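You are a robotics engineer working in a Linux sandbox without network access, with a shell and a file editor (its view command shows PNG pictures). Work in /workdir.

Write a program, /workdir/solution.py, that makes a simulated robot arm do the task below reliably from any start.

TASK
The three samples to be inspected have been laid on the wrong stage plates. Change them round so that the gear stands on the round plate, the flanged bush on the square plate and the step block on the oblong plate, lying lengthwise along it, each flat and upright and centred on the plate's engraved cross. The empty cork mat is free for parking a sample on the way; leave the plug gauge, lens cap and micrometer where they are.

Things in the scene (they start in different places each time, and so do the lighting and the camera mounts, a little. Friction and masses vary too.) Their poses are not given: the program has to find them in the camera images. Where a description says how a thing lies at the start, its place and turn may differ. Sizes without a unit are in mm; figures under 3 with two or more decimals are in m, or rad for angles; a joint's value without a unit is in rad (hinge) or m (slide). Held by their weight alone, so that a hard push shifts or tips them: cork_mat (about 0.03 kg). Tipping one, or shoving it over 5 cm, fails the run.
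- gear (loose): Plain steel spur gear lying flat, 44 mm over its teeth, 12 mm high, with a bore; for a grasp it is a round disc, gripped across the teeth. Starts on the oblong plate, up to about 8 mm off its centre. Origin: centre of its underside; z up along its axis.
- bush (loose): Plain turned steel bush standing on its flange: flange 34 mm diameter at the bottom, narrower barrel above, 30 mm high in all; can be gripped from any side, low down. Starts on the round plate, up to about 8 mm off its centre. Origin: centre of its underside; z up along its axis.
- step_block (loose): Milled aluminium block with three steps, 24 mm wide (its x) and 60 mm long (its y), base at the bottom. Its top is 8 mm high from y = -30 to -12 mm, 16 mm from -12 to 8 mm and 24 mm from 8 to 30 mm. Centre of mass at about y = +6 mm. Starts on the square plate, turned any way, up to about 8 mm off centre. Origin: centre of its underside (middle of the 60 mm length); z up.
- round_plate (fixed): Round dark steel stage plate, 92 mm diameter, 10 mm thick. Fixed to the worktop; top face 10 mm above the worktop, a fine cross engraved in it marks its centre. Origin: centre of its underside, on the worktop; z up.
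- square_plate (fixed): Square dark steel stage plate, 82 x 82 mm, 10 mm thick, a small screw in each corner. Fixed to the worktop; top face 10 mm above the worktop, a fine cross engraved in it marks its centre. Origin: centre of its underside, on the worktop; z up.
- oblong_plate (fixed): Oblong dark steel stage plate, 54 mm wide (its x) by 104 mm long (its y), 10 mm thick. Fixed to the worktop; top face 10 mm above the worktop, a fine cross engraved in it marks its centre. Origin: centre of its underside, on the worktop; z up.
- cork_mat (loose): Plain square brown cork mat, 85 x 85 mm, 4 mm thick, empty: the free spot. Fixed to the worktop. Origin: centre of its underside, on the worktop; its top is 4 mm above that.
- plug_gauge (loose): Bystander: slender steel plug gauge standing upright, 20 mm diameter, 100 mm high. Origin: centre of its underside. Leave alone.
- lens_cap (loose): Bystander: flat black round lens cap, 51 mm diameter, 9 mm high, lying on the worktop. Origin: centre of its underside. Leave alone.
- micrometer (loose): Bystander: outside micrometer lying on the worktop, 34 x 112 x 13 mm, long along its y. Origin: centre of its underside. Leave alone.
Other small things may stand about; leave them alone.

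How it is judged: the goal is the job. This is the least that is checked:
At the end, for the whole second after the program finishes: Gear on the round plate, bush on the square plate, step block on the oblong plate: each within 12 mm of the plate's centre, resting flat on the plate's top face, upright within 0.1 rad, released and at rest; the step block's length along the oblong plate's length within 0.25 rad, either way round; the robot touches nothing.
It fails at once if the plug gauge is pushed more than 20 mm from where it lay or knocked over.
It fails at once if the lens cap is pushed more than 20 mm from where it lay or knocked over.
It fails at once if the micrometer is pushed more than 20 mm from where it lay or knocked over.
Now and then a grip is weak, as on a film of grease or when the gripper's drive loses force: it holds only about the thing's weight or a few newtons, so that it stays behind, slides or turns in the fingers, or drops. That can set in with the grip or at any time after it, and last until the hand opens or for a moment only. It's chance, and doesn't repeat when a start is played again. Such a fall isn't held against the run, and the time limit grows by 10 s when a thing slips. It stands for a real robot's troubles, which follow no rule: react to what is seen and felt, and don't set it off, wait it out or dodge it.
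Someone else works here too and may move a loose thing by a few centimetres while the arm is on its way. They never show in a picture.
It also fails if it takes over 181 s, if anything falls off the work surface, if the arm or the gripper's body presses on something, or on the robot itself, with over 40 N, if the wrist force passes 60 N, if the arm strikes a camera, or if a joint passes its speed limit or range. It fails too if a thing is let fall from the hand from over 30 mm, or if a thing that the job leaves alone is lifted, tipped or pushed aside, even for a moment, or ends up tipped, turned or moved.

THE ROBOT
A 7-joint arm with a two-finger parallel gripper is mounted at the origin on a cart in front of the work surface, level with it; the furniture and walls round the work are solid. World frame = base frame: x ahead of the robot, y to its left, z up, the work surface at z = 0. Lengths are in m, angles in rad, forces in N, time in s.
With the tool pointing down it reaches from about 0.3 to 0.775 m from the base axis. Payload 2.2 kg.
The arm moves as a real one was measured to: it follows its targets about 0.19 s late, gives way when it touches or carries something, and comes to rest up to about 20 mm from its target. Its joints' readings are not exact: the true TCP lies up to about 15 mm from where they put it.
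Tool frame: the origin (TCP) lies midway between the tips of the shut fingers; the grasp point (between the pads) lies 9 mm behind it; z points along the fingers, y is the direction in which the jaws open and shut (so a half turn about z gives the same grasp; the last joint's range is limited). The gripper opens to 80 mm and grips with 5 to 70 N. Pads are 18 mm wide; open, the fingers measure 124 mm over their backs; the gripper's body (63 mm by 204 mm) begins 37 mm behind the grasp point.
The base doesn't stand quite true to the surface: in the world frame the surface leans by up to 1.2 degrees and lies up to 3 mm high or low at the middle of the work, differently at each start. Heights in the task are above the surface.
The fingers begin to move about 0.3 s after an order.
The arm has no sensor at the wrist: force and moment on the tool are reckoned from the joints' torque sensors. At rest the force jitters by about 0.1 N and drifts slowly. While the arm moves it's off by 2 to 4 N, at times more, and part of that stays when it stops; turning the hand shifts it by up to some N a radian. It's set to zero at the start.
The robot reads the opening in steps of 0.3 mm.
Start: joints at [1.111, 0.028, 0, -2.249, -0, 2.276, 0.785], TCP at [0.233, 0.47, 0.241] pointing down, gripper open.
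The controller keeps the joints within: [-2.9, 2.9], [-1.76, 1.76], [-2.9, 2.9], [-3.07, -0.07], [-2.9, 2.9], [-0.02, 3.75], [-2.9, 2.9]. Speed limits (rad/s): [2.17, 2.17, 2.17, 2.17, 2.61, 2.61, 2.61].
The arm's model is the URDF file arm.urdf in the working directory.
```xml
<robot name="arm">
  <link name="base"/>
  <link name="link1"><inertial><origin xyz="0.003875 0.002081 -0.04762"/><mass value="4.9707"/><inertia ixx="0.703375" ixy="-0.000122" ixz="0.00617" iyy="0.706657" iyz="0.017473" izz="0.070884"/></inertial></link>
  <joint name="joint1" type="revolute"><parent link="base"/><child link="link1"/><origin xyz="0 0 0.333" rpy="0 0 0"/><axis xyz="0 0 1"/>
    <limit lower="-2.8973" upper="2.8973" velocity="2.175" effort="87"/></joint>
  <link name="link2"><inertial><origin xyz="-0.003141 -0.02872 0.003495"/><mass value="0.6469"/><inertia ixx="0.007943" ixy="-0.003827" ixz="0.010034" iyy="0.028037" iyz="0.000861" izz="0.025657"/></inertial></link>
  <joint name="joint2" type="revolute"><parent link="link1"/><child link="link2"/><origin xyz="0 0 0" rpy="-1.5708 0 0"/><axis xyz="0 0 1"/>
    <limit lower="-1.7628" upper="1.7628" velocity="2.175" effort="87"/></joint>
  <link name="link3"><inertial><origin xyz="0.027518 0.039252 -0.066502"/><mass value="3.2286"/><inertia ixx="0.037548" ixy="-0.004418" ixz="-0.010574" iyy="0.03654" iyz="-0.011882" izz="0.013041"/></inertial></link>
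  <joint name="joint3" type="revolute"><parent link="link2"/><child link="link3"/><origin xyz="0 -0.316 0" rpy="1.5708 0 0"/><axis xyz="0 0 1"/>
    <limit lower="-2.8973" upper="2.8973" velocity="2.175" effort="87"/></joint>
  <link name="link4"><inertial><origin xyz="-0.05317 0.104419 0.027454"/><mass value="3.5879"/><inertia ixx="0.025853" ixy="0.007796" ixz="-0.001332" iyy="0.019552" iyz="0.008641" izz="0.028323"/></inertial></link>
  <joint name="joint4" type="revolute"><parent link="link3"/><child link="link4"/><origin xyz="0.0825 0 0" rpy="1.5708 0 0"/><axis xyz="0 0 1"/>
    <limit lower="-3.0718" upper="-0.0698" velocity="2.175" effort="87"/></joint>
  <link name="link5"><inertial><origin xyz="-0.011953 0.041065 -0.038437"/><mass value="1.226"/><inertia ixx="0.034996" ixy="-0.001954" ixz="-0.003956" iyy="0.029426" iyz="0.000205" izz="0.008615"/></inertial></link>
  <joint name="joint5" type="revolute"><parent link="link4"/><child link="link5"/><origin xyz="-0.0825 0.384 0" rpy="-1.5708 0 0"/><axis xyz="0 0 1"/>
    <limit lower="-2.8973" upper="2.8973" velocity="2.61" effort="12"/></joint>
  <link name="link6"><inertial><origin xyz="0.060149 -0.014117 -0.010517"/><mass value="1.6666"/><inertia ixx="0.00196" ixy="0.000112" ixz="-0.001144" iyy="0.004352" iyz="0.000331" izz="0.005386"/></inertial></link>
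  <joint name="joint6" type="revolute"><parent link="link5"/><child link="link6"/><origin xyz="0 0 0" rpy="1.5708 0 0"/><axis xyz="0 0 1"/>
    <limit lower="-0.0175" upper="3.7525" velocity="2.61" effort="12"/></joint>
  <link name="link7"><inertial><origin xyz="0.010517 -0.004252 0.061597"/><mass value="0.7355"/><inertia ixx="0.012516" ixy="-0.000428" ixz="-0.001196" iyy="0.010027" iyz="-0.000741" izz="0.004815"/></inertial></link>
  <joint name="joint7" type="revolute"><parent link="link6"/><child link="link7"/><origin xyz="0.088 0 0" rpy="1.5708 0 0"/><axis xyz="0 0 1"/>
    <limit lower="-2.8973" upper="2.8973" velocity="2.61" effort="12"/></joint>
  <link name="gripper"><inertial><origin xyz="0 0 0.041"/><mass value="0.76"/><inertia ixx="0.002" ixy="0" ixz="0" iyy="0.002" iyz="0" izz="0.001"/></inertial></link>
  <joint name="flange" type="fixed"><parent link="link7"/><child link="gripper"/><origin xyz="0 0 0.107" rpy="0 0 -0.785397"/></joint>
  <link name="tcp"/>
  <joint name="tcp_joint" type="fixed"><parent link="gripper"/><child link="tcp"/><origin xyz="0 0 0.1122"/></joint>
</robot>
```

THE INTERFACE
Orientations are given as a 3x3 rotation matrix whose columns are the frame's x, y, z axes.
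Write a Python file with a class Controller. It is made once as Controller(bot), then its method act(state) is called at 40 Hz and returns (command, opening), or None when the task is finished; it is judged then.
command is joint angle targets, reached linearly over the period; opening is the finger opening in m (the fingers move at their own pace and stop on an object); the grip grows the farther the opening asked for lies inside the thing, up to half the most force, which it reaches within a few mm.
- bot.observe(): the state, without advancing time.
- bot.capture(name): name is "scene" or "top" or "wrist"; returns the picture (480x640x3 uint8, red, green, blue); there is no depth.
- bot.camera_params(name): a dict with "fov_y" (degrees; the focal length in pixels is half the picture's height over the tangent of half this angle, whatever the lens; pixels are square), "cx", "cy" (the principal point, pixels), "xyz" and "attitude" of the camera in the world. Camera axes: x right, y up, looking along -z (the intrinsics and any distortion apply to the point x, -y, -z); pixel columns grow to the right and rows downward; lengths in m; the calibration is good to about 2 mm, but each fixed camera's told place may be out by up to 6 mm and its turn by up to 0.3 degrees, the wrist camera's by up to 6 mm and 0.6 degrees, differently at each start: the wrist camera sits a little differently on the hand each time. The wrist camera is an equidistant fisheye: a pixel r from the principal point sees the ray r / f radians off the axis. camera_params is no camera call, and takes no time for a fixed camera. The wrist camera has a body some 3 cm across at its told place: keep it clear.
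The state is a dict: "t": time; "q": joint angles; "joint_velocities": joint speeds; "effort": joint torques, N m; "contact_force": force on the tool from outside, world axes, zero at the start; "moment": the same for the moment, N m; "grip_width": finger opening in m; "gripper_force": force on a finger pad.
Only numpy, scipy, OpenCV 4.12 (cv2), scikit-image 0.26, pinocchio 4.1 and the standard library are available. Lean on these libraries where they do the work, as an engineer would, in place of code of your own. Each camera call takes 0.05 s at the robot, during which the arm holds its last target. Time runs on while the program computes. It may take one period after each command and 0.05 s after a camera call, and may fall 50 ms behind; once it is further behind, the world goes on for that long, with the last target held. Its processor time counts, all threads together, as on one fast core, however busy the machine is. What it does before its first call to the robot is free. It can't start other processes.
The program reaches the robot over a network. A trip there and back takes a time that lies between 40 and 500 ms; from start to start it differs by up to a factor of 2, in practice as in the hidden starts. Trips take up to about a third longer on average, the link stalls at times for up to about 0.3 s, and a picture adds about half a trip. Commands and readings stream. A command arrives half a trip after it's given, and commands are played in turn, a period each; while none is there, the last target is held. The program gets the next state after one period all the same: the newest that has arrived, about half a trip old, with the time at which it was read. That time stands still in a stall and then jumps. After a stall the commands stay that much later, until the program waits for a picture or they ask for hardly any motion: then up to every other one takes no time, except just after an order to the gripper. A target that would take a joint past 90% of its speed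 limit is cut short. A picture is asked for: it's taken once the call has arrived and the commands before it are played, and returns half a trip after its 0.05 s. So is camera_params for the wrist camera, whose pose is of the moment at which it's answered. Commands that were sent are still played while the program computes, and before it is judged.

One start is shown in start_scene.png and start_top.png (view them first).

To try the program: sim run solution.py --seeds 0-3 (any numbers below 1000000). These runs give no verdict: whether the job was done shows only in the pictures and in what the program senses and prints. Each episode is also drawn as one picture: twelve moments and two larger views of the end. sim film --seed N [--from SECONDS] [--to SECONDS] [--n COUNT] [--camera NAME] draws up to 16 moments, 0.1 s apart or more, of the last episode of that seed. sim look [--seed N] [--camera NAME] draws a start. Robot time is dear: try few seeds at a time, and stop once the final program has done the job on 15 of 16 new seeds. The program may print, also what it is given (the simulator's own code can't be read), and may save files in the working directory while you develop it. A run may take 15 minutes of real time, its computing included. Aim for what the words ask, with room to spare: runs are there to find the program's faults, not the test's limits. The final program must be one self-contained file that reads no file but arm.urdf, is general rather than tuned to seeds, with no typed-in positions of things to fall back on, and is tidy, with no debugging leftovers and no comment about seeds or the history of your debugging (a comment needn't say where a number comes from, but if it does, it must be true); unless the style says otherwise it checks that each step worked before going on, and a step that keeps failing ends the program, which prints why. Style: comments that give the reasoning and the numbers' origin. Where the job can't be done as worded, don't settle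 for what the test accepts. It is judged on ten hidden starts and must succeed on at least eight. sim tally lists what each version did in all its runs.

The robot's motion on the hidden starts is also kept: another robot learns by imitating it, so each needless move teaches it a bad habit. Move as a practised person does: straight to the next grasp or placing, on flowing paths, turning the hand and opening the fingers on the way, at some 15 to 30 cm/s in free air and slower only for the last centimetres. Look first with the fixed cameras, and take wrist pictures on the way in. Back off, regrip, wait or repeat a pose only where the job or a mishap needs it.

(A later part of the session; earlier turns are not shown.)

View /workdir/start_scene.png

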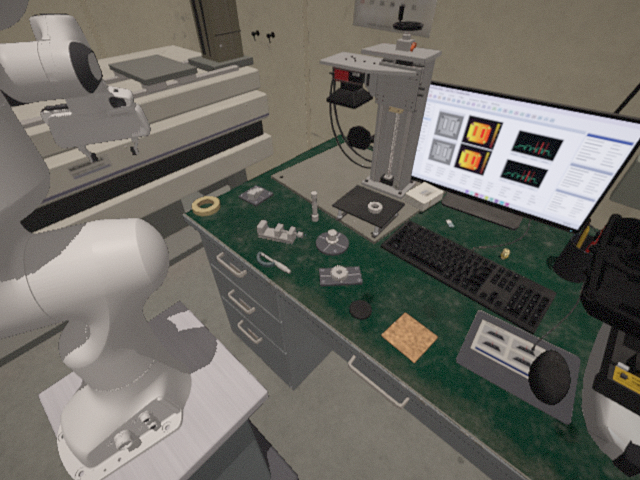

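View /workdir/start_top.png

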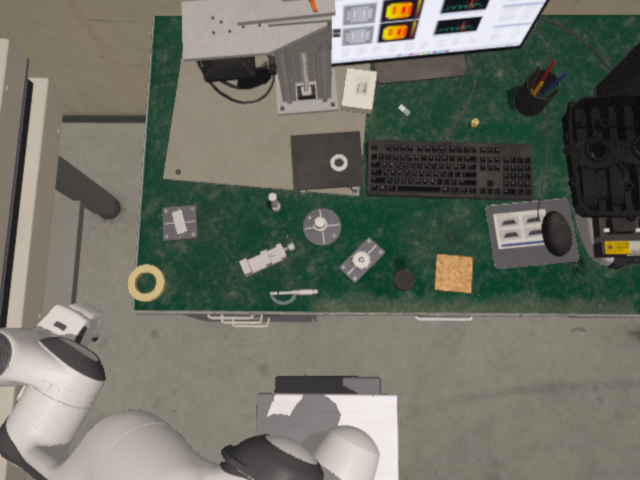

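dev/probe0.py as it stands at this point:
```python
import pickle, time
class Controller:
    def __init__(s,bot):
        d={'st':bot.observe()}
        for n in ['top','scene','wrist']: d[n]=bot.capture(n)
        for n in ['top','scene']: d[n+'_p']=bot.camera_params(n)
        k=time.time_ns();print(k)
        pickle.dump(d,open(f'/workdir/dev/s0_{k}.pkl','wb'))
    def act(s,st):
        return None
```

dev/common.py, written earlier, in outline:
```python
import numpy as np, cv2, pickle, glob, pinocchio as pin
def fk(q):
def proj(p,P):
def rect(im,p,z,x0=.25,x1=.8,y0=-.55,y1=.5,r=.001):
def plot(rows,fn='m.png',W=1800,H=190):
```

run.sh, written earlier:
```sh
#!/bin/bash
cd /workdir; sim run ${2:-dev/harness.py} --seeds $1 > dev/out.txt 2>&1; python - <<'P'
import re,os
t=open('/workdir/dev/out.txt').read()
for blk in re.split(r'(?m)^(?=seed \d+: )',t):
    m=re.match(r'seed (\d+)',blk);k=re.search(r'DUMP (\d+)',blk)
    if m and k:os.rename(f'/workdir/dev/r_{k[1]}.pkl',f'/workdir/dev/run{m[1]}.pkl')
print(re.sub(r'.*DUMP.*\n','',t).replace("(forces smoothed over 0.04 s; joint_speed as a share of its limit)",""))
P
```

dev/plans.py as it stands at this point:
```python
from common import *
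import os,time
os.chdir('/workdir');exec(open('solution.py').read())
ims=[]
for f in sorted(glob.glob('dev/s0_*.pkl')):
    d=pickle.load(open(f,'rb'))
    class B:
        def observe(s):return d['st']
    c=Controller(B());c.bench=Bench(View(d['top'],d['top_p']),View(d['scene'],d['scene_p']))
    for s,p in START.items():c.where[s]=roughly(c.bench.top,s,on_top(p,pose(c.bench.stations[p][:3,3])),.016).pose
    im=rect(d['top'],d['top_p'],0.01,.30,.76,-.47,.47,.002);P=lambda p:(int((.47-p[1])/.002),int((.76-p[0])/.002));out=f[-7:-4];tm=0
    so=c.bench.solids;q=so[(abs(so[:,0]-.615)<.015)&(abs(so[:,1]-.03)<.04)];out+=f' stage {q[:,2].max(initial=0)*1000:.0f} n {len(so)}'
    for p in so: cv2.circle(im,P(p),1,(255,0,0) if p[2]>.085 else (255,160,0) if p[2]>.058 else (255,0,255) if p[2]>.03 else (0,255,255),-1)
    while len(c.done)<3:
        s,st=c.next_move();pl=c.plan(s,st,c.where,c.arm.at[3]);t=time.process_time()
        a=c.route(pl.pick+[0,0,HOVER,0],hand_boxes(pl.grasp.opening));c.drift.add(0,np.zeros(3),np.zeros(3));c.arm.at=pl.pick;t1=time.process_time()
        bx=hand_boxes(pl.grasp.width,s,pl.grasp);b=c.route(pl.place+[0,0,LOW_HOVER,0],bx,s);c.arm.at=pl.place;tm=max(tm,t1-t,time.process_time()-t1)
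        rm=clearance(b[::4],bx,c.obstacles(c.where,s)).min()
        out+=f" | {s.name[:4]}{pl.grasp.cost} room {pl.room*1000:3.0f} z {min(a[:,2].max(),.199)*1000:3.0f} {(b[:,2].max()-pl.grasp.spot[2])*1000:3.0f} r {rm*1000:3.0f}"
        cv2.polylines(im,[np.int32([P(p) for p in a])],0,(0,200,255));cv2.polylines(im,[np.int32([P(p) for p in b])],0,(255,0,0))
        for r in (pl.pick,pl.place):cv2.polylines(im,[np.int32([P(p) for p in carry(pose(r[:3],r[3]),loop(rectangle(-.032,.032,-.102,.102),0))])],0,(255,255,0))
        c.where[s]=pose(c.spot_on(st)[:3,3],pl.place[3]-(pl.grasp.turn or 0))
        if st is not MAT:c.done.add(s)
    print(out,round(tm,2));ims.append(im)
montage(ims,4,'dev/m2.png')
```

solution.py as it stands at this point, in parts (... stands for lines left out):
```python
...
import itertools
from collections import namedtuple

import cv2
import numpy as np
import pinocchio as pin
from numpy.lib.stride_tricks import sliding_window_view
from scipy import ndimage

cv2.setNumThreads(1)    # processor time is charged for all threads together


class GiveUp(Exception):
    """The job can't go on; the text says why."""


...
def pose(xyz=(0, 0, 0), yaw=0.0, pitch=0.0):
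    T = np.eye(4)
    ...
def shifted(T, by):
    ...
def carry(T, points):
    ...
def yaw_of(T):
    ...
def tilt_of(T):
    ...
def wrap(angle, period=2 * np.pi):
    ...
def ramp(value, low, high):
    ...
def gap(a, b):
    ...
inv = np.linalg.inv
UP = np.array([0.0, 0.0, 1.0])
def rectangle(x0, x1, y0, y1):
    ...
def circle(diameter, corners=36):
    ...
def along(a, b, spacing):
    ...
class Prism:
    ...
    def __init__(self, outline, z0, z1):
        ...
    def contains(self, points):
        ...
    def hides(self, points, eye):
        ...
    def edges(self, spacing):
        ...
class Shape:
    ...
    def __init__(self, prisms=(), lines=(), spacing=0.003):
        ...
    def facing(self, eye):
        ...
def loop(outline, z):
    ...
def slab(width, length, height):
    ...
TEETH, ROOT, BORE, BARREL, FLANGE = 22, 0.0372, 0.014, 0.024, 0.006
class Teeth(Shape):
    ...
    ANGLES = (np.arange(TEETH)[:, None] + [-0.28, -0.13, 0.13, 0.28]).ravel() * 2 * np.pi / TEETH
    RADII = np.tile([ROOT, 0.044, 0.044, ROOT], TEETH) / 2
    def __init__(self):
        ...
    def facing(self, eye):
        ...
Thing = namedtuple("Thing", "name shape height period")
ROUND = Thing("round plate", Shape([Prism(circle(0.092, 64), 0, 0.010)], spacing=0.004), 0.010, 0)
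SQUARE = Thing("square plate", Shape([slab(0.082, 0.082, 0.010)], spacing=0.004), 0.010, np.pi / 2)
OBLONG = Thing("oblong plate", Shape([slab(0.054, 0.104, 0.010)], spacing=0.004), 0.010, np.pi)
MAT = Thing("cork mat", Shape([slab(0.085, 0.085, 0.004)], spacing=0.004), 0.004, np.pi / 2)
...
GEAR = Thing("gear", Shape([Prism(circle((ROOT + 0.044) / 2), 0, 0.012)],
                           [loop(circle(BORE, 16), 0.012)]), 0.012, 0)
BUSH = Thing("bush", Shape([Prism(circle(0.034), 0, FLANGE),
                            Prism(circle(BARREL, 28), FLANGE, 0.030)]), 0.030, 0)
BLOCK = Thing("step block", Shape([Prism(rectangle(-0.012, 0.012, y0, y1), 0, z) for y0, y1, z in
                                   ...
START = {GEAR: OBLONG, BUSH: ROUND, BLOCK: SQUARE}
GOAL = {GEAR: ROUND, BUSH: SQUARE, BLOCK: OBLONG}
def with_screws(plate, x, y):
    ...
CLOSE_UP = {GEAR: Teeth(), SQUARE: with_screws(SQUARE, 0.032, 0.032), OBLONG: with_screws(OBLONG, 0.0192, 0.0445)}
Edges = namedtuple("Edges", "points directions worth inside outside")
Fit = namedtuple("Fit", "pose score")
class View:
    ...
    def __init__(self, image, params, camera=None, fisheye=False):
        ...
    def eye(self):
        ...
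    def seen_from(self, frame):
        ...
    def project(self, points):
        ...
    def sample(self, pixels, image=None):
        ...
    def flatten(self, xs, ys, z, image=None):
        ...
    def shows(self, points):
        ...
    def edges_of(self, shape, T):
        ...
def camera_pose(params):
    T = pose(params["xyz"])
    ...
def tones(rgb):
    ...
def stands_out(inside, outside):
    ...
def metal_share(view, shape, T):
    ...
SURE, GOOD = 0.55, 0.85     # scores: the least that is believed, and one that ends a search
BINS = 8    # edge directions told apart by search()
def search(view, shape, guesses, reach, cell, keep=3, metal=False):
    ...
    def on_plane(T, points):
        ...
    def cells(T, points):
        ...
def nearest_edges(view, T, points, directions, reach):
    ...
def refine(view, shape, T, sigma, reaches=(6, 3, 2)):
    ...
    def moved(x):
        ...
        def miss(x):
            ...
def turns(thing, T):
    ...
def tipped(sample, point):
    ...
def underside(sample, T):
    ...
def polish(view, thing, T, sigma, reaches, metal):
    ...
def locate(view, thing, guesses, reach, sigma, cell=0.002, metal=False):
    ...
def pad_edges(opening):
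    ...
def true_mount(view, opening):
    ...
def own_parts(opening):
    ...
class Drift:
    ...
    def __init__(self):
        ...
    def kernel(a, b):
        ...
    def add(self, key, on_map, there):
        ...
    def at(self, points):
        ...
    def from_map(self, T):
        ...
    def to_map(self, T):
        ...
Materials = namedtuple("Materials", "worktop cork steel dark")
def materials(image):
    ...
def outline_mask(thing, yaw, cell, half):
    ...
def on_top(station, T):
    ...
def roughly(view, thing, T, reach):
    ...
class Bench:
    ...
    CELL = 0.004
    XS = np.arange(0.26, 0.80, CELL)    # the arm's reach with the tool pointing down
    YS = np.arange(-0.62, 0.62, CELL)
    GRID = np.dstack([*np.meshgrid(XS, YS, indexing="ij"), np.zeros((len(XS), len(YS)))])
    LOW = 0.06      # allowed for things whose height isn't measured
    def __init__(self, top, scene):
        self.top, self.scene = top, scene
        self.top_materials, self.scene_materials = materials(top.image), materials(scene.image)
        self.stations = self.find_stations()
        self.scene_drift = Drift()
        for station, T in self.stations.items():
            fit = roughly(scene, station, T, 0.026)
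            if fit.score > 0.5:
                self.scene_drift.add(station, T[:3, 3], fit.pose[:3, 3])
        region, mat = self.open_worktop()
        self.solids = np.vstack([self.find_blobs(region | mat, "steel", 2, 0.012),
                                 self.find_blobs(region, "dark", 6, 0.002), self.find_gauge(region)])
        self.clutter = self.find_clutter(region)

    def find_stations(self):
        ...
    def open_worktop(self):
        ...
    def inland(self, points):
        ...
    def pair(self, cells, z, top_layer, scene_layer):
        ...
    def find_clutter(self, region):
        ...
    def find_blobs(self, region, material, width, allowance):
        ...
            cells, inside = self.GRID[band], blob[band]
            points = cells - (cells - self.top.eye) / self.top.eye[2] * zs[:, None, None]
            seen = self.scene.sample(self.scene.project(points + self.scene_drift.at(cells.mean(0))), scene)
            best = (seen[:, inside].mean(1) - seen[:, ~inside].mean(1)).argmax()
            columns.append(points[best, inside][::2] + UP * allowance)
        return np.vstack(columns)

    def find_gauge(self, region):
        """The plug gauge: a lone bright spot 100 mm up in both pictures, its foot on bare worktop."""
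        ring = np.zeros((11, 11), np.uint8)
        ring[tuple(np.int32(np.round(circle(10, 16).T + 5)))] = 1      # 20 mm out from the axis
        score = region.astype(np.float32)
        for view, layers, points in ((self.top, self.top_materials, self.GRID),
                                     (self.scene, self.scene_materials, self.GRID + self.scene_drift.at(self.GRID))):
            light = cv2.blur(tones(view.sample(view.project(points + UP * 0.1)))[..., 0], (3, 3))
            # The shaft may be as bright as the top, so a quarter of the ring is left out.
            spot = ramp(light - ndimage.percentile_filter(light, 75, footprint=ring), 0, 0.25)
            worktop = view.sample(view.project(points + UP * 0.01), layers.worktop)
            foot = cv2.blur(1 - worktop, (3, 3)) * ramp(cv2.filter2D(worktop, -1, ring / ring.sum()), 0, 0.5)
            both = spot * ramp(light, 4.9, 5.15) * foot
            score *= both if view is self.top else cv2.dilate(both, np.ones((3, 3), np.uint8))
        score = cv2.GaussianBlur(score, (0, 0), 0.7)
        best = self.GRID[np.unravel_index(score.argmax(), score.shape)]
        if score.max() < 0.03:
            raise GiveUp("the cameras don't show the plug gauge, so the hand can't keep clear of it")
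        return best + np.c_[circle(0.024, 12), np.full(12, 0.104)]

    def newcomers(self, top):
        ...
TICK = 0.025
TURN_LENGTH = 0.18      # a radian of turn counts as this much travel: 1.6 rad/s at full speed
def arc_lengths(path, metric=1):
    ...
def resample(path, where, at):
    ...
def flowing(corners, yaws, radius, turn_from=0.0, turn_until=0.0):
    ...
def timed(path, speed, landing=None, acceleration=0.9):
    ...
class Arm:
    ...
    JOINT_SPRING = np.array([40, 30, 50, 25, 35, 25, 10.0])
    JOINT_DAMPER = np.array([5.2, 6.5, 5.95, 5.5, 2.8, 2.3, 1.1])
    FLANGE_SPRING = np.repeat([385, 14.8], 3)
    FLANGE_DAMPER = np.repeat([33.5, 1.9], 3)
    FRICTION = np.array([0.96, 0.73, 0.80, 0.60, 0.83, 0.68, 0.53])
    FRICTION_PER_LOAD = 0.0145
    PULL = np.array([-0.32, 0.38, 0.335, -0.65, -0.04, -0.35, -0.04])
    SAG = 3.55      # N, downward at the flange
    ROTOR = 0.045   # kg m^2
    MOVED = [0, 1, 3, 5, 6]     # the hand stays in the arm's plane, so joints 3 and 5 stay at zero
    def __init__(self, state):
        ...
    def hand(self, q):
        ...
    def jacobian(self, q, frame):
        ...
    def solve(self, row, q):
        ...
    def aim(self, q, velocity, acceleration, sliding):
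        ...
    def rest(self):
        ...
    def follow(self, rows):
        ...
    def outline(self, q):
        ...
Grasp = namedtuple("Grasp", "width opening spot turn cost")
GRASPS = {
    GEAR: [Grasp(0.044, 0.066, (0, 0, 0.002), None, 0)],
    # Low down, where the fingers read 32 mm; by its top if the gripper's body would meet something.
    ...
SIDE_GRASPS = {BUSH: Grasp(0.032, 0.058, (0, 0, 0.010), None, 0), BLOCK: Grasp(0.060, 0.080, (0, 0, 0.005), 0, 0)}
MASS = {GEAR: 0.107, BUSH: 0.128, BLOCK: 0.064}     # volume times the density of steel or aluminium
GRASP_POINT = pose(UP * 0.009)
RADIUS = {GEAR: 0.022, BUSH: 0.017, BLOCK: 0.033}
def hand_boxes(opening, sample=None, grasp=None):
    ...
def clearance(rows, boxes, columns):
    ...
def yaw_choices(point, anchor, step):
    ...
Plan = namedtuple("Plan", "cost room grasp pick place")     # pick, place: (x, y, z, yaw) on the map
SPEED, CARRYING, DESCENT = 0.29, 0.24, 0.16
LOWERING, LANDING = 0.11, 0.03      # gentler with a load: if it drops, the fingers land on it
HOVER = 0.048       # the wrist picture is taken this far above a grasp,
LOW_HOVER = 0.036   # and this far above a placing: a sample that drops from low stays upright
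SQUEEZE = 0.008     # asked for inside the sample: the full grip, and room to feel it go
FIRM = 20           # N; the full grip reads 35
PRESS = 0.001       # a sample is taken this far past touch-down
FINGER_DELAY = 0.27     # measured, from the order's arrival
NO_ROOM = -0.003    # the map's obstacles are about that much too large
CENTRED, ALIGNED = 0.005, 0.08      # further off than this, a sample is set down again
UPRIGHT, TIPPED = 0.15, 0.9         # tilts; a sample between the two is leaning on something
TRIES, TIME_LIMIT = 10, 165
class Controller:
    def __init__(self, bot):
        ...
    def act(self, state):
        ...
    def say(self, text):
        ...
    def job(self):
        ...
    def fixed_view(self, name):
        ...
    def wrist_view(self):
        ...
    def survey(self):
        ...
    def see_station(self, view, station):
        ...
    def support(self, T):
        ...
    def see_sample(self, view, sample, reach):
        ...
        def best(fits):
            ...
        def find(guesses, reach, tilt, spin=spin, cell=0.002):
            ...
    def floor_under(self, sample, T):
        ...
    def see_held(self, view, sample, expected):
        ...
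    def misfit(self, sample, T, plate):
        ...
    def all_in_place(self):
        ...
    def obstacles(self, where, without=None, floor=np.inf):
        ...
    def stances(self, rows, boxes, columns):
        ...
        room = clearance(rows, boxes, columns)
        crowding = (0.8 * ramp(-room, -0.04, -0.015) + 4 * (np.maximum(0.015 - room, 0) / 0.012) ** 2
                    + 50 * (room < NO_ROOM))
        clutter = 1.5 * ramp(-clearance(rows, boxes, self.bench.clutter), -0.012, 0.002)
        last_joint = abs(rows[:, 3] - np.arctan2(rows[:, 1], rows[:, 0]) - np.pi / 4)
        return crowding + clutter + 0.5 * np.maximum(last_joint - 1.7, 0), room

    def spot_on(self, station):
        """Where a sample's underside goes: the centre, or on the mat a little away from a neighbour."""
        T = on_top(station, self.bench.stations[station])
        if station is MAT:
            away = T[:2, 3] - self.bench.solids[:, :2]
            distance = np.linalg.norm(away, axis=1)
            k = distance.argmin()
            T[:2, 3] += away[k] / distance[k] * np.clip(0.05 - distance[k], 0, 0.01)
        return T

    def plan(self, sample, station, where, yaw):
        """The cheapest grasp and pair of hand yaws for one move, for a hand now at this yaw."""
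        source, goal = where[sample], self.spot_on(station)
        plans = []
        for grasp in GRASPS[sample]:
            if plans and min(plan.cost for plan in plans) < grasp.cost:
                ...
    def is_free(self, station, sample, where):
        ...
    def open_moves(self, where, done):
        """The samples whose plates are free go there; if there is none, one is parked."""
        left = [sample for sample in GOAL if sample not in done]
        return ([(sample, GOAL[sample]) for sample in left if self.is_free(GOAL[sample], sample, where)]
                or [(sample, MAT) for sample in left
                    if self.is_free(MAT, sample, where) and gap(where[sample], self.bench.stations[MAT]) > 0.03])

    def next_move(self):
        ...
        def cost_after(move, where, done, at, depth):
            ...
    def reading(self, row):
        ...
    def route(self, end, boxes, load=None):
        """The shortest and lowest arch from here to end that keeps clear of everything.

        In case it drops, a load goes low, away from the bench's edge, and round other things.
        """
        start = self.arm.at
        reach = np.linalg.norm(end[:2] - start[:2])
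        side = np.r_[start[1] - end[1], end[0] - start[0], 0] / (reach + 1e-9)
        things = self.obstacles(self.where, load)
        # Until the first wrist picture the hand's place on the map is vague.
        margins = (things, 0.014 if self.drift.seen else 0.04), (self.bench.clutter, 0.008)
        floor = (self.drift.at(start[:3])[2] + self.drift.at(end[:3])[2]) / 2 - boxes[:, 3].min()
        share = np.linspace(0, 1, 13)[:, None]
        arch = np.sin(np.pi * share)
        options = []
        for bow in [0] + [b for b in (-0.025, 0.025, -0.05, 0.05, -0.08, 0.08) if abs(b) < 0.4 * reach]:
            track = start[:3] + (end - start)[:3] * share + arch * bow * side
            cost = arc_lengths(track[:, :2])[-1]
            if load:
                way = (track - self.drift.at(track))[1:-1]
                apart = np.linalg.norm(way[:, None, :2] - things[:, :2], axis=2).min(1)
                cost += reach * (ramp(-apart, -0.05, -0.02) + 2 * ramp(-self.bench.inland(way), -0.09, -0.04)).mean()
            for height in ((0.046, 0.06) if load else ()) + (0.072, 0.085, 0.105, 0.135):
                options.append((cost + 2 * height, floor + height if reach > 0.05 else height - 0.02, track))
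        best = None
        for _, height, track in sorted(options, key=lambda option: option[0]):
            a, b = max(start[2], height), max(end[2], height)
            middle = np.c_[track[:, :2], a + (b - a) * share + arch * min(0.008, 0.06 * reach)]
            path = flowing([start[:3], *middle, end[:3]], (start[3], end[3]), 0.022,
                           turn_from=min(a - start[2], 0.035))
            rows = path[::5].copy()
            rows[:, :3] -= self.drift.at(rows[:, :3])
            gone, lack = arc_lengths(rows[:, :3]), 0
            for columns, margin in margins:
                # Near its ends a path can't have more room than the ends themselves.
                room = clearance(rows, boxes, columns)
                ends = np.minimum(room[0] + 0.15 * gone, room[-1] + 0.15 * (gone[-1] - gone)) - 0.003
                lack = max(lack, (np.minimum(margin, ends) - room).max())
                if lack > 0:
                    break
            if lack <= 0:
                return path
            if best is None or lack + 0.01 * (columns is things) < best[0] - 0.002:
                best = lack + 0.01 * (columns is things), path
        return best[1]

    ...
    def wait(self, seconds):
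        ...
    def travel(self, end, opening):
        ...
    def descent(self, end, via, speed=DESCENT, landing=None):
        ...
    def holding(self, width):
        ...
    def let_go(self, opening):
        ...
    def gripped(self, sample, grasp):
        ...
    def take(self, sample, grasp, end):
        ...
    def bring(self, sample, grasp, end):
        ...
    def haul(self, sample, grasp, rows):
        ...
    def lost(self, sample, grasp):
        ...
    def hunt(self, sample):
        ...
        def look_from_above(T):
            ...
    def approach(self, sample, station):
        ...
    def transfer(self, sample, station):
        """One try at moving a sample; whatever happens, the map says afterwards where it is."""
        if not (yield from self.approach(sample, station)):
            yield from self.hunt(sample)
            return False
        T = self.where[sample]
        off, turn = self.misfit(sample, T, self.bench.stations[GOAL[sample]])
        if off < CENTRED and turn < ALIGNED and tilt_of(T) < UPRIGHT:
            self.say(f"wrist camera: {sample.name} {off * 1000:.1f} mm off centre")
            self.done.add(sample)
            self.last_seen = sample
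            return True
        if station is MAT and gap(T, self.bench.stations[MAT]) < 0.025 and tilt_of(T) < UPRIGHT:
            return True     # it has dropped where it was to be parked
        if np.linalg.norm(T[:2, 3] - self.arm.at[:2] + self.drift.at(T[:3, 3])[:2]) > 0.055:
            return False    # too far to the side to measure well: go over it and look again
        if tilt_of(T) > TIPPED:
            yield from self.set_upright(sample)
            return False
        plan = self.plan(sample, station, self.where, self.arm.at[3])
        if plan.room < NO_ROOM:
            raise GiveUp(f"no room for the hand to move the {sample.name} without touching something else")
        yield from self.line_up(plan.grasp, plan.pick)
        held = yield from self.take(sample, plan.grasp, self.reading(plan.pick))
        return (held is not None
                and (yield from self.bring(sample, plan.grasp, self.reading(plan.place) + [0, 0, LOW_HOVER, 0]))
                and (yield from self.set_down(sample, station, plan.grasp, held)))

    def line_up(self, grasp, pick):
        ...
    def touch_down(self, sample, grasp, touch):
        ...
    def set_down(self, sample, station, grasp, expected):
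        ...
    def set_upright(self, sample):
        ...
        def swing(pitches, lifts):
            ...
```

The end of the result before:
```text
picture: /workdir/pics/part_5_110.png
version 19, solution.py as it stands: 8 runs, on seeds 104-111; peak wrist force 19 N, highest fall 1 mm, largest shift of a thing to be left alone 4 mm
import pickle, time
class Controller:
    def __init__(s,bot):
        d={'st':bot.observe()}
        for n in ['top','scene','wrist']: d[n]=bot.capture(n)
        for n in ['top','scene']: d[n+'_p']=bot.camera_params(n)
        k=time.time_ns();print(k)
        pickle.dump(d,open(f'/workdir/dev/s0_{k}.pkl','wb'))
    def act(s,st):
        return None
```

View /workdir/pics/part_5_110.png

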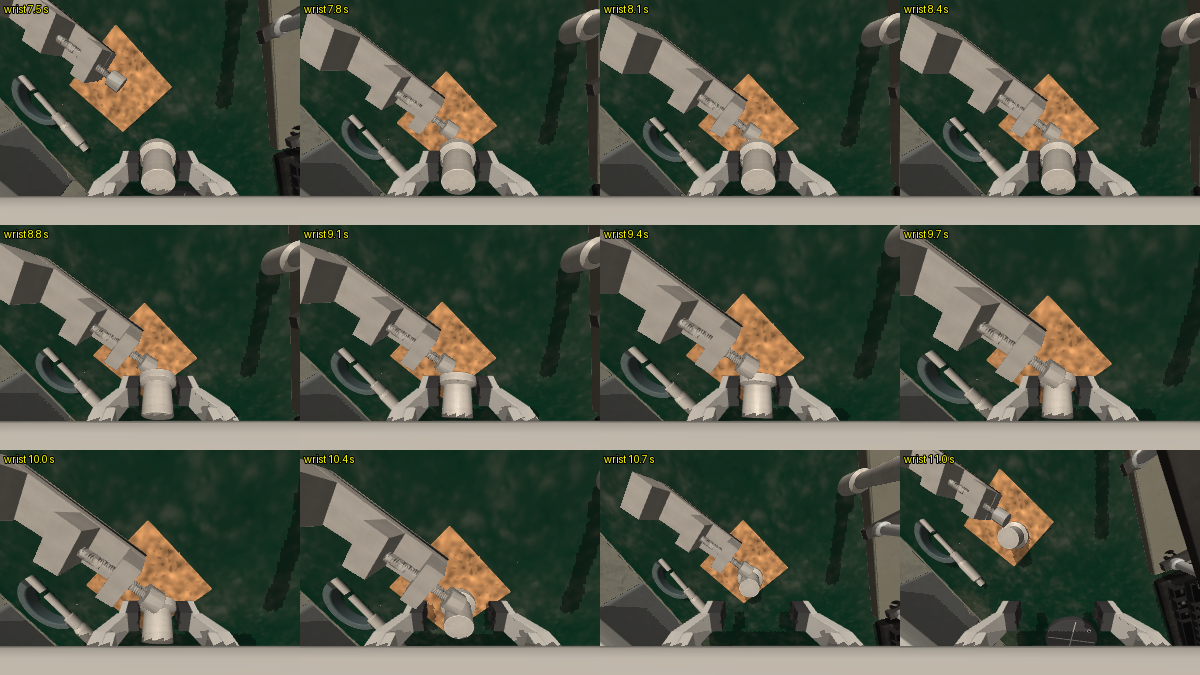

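```bash
cd /workdir; sim run dev/probe0.py --seeds 104,109,110,30-56 > dev/s0.txt 2>&1; python - <<'E'
import re,os
t=open('/workdir/dev/s0.txt').read()
for blk in re.split(r'(?m)^(?=seed \d+: )',t):
    m=re.match(r'seed (\d+)',blk);k=re.search(r'(\d{18,})',blk)
    if m and k:os.rename(f'/workdir/dev/s0_{k[1]}.pkl',f'/workdir/dev/s0_{int(m[1]):03d}.pkl')
E
cd dev; cat > mat.py <<'E'
from common import *
import os,sys
os.chdir('/workdir');exec(open('solution.py').read());IM=[]
for f in sorted(glob.glob('dev/s0_*.pkl')):
    d=pickle.load(open(f,'rb'))
    class B:
        def observe(s):return d['st']
    c=Controller(B());b=c.bench=Bench(View(d['top'],d['top_p']),View(d['scene'],d['scene_p']));T=b.stations[MAT];x,y=T[:2,3]
    so=b.solids;dist=np.linalg.norm(so[:,:2]-T[:2,3],axis=1).min()
    if dist>.062:continue
    im=rect(d['top'],d['top_p'],0.004,x-.1,x+.1,y-.1,y+.1,.0005)[:400,:400].copy();P=lambda p:(int((y+.1-p[1])/.0005),int((x+.1-p[0])/.0005))
    for p in b.clutter:cv2.circle(im,P(p),1,(0,0,255),-1)
    for p in so: cv2.circle(im,P(p),2,(255,0,0) if p[2]>.085 else (255,160,0) if p[2]>.058 else (255,0,255) if p[2]>.025 else (0,255,255),-1)
    cv2.polylines(im,[np.int32([P(p) for p in carry(T,loop(MAT.shape.prisms[0].outline,0))])],0,(255,255,0))
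    cv2.circle(im,P(c.spot_on(MAT)[:2,3]),34,(255,255,255),1);cv2.putText(im,f'{f[-7:-4]} {dist*1000:.0f}',(5,20),0,.7,(255,255,0),2);IM.append(im)
montage(IM,5,'dev/m.png')
E
OMP_NUM_THREADS=1 python mat.py; OMP_NUM_THREADS=1 python plans.py | tail -n 30 | cut -c1-180
```

View /workdir/dev/m.png

```text
030 stage 68 n 1189 | bush0 room  30 z 199  80 r  17 | gear0 room  25 z  79  80 r  16 | step0 room  29 z  80  53 r  28 | bush0 room  30 z  79  80 r  30 0.02
031 stage 68 n 1308 | bush0 room  16 z 199  80 r  16 | gear0 room  14 z  80  54 r  19 | step0 room  43 z  79  53 r  43 | bush0 room  24 z  80  80 r  21 0.01
032 stage 65 n 1392 | gear0 room  41 z 199  80 r  18 | step0 room  45 z  80  80 r  17 | bush0 room  42 z  80  53 r  57 | gear0 room  33 z  80  68 r  26 0.03
033 stage 62 n 1373 | gear0 room  38 z 199  80 r  18 | step3 room  18 z  80  53 r  18 | bush0 room  20 z  79  54 r  27 | gear0 room  17 z  93  80 r  22 0.02
034 stage 65 n 1228 | bush0 room  36 z 199  80 r  20 | gear0 room  31 z  80  53 r  31 | step0 room  20 z  79  80 r  32 | bush0 room  20 z  80  80 r  19 0.01
035 stage 65 n 1186 | step0 room  54 z 199  80 r  19 | bush0 room  57 z  79  80 r  20 | gear0 room  24 z  80  54 r  30 | step0 room  32 z  79  79 r  45 0.02
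036 stage 62 n 1233 | step0 room  21 z 199  80 r  26 | bush0 room  22 z  78  80 r  19 | gear0 room  24 z  80  68 r  24 | step0 room  10 z  78  53 r  39 0.01
037 stage 62 n 1217 | gear0 room  23 z 199  80 r  24 | step0 room  26 z  80  68 r  16 | bush0 room  41 z  80  53 r  44 | gear0 room  22 z  80  53 r  22 0.01
038 stage 65 n 1268 | bush0 room  38 z 199  53 r  39 | gear0 room  40 z  77  54 r  42 | step0 room  26 z  80 113 r  27 | bush0 room  38 z  77  80 r  23 0.02
039 stage 68 n 1216 | step0 room  25 z 199  80 r  25 | bush0 room  27 z  80  52 r  27 | gear0 room  29 z  80  54 r  21 | step0 room  27 z  80  80 r  24 0.01
040 stage 65 n 1212 | bush0 room  12 z 199  80 r  20 | gear0 room  31 z  80  80 r  17 | step0 room  27 z  80  51 r  27 | bush0 room  13 z  80  53 r  13 0.02
041 stage 68 n 1306 | gear0 room  32 z 199  80 r  18 | step0 room  21 z  80  80 r  21 | bush0 room  15 z  80  54 r  41 | gear0 room  32 z  80  53 r  32 0.02
042 stage 65 n 1339 | step0 room  13 z 199  80 r  13 | bush0 room  39 z  79 113 r  22 | gear0 room  44 z  80  53 r  44 | step0 room  16 z  79  54 r  16 0.02
043 stage 68 n 1214 | gear0 room  14 z 199 113 r  14 | step0 room   4 z  80  68 r   4 | bush0 room  15 z  80  54 r  25 | gear0 room  11 z  80  53 r  11 0.02
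044 stage 68 n 1211 | step0 room  38 z 199  80 r  29 | bush0 room  39 z  80  80 r  17 | gear0 room  29 z  80  79 r  40 | step0 room  39 z  80  53 r  67 0.06
045 stage 62 n 1306 | gear0 room  42 z 199  80 r  16 | step0 room  16 z  79  80 r  23 | bush0 room  13 z  80  54 r  13 | gear0 room  13 z  79  54 r  28 0.01
046 stage 62 n 1242 | bush0 room  15 z 199  54 r  15 | gear0 room  42 z  79  54 r  18 | step0 room  25 z  80  54 r   4 | bush0 room  21 z  79  80 r  27 0.02
047 stage 65 n 1280 | gear0 room  29 z 199  54 r  18 | step0 room  23 z  79  80 r  23 | bush0 room  16 z  80  54 r  44 | gear0 room  21 z  79  53 r  21 0.01
048 stage 62 n 1300 | bush0 room  35 z 199  80 r  20 | gear0 room  39 z  79  80 r  21 | step0 room  30 z  80  54 r  38 | bush0 room  39 z  79  53 r  47 0.01
049 stage 65 n 1245 | gear0 room  27 z 199  80 r  21 | step0 room  47 z  80  53 r  53 | bush0 room  31 z  79  52 r  49 | gear0 room  37 z  80  80 r  20 0.03
050 stage 62 n 1181 | bush0 room  15 z 199  80 r  21 | gear0 room  13 z  80  80 r  20 | step0 room  27 z  80  79 r  25 | bush0 room  15 z  80  53 r  15 0.02
051 stage 62 n 1295 | bush0 room  57 z 199  80 r  18 | gear0 room  51 z  80  80 r  21 | step0 room   9 z  80  53 r   9 | bush0 room  13 z  80  54 r  13 0.02
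052 stage 65 n 1236 | gear0 room  43 z 199  80 r  29 | step0 room  23 z  79  68 r  16 | bush0 room  39 z  80  53 r  41 | gear0 room  36 z  79  53 r  44 0.01
053 stage 62 n 1296 | gear0 room  12 z 199  79 r  12 | step0 room  45 z  80  80 r  28 | bush0 room  38 z  80  80 r  18 | gear0 room  16 z  80  80 r  16 0.03
054 stage 62 n 1227 | gear0 room  19 z 199  80 r  20 | step0 room  45 z  79  80 r  23 | bush0 room  39 z  80  80 r  45 | gear0 room  41 z  79  53 r  41 0.03
055 stage 62 n 1270 | bush0 room  32 z 199  80 r  24 | gear0 room  23 z  80  80 r  23 | step0 room   7 z  80  52 r  39 | bush0 room  24 z  80  54 r  24 0.01
056 stage 65 n 1223 | gear0 room  34 z 199  80 r  20 | step0 room  16 z  80  80 r  16 | bush0 room  36 z  80  53 r  46 | gear0 room  34 z  80  79 r  34 0.02
104 stage 62 n 1217 | gear0 room  18 z 199  80 r  21 | step0 room  47 z  80  80 r  26 | bush0 room  57 z  80  53 r  57 | gear0 room  16 z  80  68 r  16 0.02
109 stage 65 n 1217 | gear0 room  13 z 199  80 r  24 | step0 room  27 z  80  80 r  27 | bush0 room  53 z  80  53 r  59 | gear0 room  25 z  80  53 r  25 0.02
110 stage 68 n 1293 | bush0 room   3 z 199  54 r   8 | gear0 room  14 z  80  93 r  22 | step0 room  22 z  80  80 r  17 | bush0 room   3 z  80  80 r   3 0.05
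```

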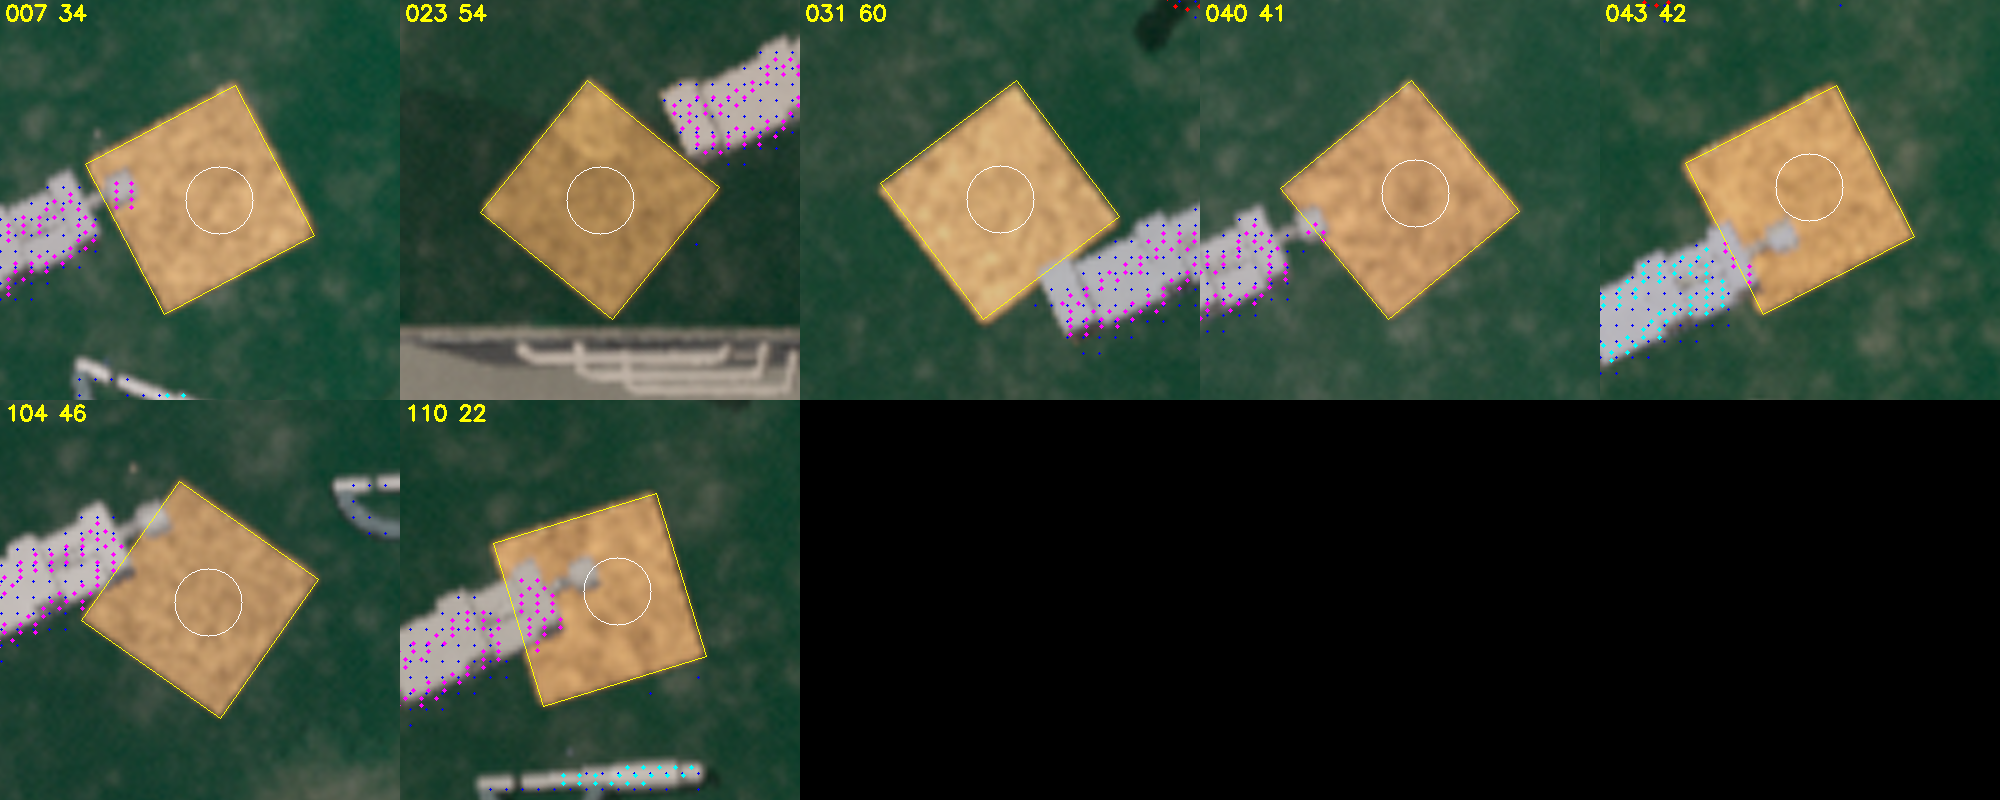

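```bash
cd /workdir; python - <<'E'
exec(open('dev/ed.py').read())
rep('''        self.solids = np.vstack([self.find_blobs(region | mat, "steel", 2, 0.012),
                                 self.find_blobs(region, "dark", 6, 0.002), self.find_gauge(region)])
''','''        self.solids = np.vstack([
            self.find_blobs(region | ndimage.binary_dilation(mat, iterations=2), "steel", 2, 0.012),
            self.find_blobs(region, "dark", 6, 0.002), self.find_overhang(mat), self.find_gauge(region)])
''')
rep('''    def find_gauge(self''','''    def find_overhang(self, mat):
        """Columns for whatever hides part of the mat: steel doesn't stand out against bright cork.

        They are given the height measured for the vise, whose screw can reach over the mat.
        """
        hidden = self.top.flatten(self.XS, self.YS, MAT.height, self.top_materials.cork) < 0.5
        hidden = ndimage.binary_opening(hidden & ndimage.binary_erosion(mat), np.ones((2, 2)))
        cells = self.GRID[hidden]
        return cells - (cells - self.top.eye) / self.top.eye[2] * 0.02 + UP * 0.02

    def find_gauge(self''')
between("    def spot_on(","    def plan(",'''    def spot_on(self, station):
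        """Where a sample's underside goes: the centre, or on a crowded mat up to 20 mm each way from it."""
        T = on_top(station, self.bench.stations[station])
        if station is MAT:
            steps = np.linspace(-0.02, 0.02, 9)
            spots = carry(T, np.array(list(itertools.product(steps, steps, [0]))))
            room = distance.cdist(spots[:, :2], self.bench.solids[:, :2]).min(1)
            T[:3, 3] = spots[(np.minimum(room, 0.055) - 0.3 * np.linalg.norm(spots - T[:3, 3], axis=1)).argmax()]
        return T

''')
rep("from scipy import ndimage\n","from scipy import ndimage\nfrom scipy.spatial.distance import cdist\n")
rep("distance.cdist(","cdist(")
rep("apart = np.linalg.norm(way[:, None, :2] - things[:, :2], axis=2).min(1)","apart = cdist(way[:, :2], things[:, :2]).min(1)")
rep("gap(T, self.bench.stations[MAT]) < 0.025 and","gap(T, self.spot_on(MAT)) < 0.025 and")
rep("gap(where[sample], self.bench.stations[MAT]) > 0.03]","gap(where[sample], self.bench.stations[MAT]) > 0.04]")
save()
E
cd dev; OMP_NUM_THREADS=1 python plans.py > p.txt; python - <<'E'
import re
for l in open('p.txt'):
    r=[int(x) for x in re.findall(r'room +(-?\d+)',l)]
    if min(r)<10 or l[:3] in('007','040','104'):print(l.strip())
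E
OMP_NUM_THREADS=1 python mat.py; ./run.sh 109,110,43
```

View /workdir/dev/m.png

```text
003 stage 68 n 1204 | step0 room   6 z 199 143 r   6 | bush0 room  35 z  79  54 r  18 | gear0 room  15 z  80  79 r  16 | step0 room  27 z  79  54 r  41 0.06
004 stage 65 n 1362 | gear0 room  26 z 199  80 r  16 | step2 room   8 z  79  68 r   8 | bush0 room  27 z  80  54 r  35 | gear0 room  24 z  79  54 r  46 0.01
007 stage 65 n 1243 | bush0 room  26 z 199  80 r  22 | gear0 room  21 z  80  80 r  21 | step0 room  10 z  80  68 r  10 | bush0 room  25 z  80  53 r  25 0.02
015 stage 65 n 1345 | bush0 room  31 z 199  80 r  21 | gear0 room  18 z  80  53 r  18 | step0 room   8 z  79  54 r  36 | bush0 room  32 z  80  80 r  17 0.01
028 stage 65 n 1267 | step2 room   6 z 199  80 r   6 | bush0 room  29 z  93  54 r  38 | gear0 room  38 z  80  78 r  56 | step2 room  14 z  80  80 r  14 0.03
040 stage 65 n 1217 | bush0 room  15 z 199  80 r  19 | gear0 room  31 z  80  80 r  17 | step0 room  27 z  80  51 r  27 | bush0 room  16 z  80  53 r  16 0.01
043 stage 68 n 1235 | gear0 room  16 z 199  54 r  16 | step0 room   4 z  80  68 r   4 | bush0 room  15 z  80  54 r  25 | gear0 room  10 z  80  53 r  10 0.01
051 stage 62 n 1295 | bush0 room  57 z 199  80 r  18 | gear0 room  51 z  80  80 r  21 | step0 room   9 z  80  53 r   9 | bush0 room  13 z  80  54 r  13 0.02
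055 stage 62 n 1270 | bush0 room  32 z 199  80 r  24 | gear0 room  23 z  80  80 r  23 | step0 room   7 z  80  52 r  39 | bush0 room  24 z  80  54 r  24 0.01
104 stage 62 n 1227 | gear0 room  19 z 199  80 r  23 | step0 room  47 z  80  80 r  26 | bush0 room  57 z  80  53 r  57 | gear0 room  22 z  80  68 r  22 0.01
seed 109: ran (40.54 s, 0.57 s of it while the program computed)
  peaks : {'wrist_N': 5.53, 'joint_speed': 0.6}
  printed:
      9.8 s  gear set down on the cork mat
     18.8 s  step block set down on the oblong plate
     26.0 s  bush set down on the square plate
     33.3 s  gear set down on the round plate
     34.5 s  wrist camera: gear 1.5 mm off centre
     35.0 s  top camera: step block 4.5 mm off centre
     35.4 s  scene camera: bush 3.2 mm off centre
     38.5 s  wrist camera: step block 1.1 mm off centre
     39.1 s  top camera: gear 2.2 mm off centre
     39.1 s  top camera: bush 1.4 mm off centre
     39.1 s  all three samples are in place
seed 110: ran (36.41 s, 0.66 s of it while the program computed)
  peaks : {'wrist_N': 7.22, 'joint_speed': 0.45}
  printed:
      9.2 s  bush set down on the cork mat
     16.3 s  gear set down on the round plate
     25.5 s  step block set down on the oblong plate
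     33.4 s  bush set down on the square plate
     34.5 s  wrist camera: bush 2.1 mm off centre
     34.9 s  top camera: gear 2.0 mm off centre
     34.9 s  top camera: step block 1.4 mm off centre
     34.9 s  all three samples are in place
seed 43: ran (36.52 s, 0.72 s of it while the program computed)
  peaks : {'wrist_N': 5.21, 'joint_speed': 0.52}
  printed:
      9.1 s  gear set down on the cork mat
     18.8 s  step block set down on the oblong plate
     26.2 s  bush set down on the square plate
     33.4 s  gear set down on the round plate
     34.6 s  wrist camera: gear 1.2 mm off centre
     35.0 s  top camera: bush 2.5 mm off centre
     35.0 s  top camera: step block 1.5 mm off centre
     35.0 s  all three samples are in place
seed 43 drawn, picture: /workdir/pics/film_117_43.png
seed 109 drawn, picture: /workdir/pics/film_117_109.png
seed 110 drawn, picture: /workdir/pics/film_117_110.png
3 run
```

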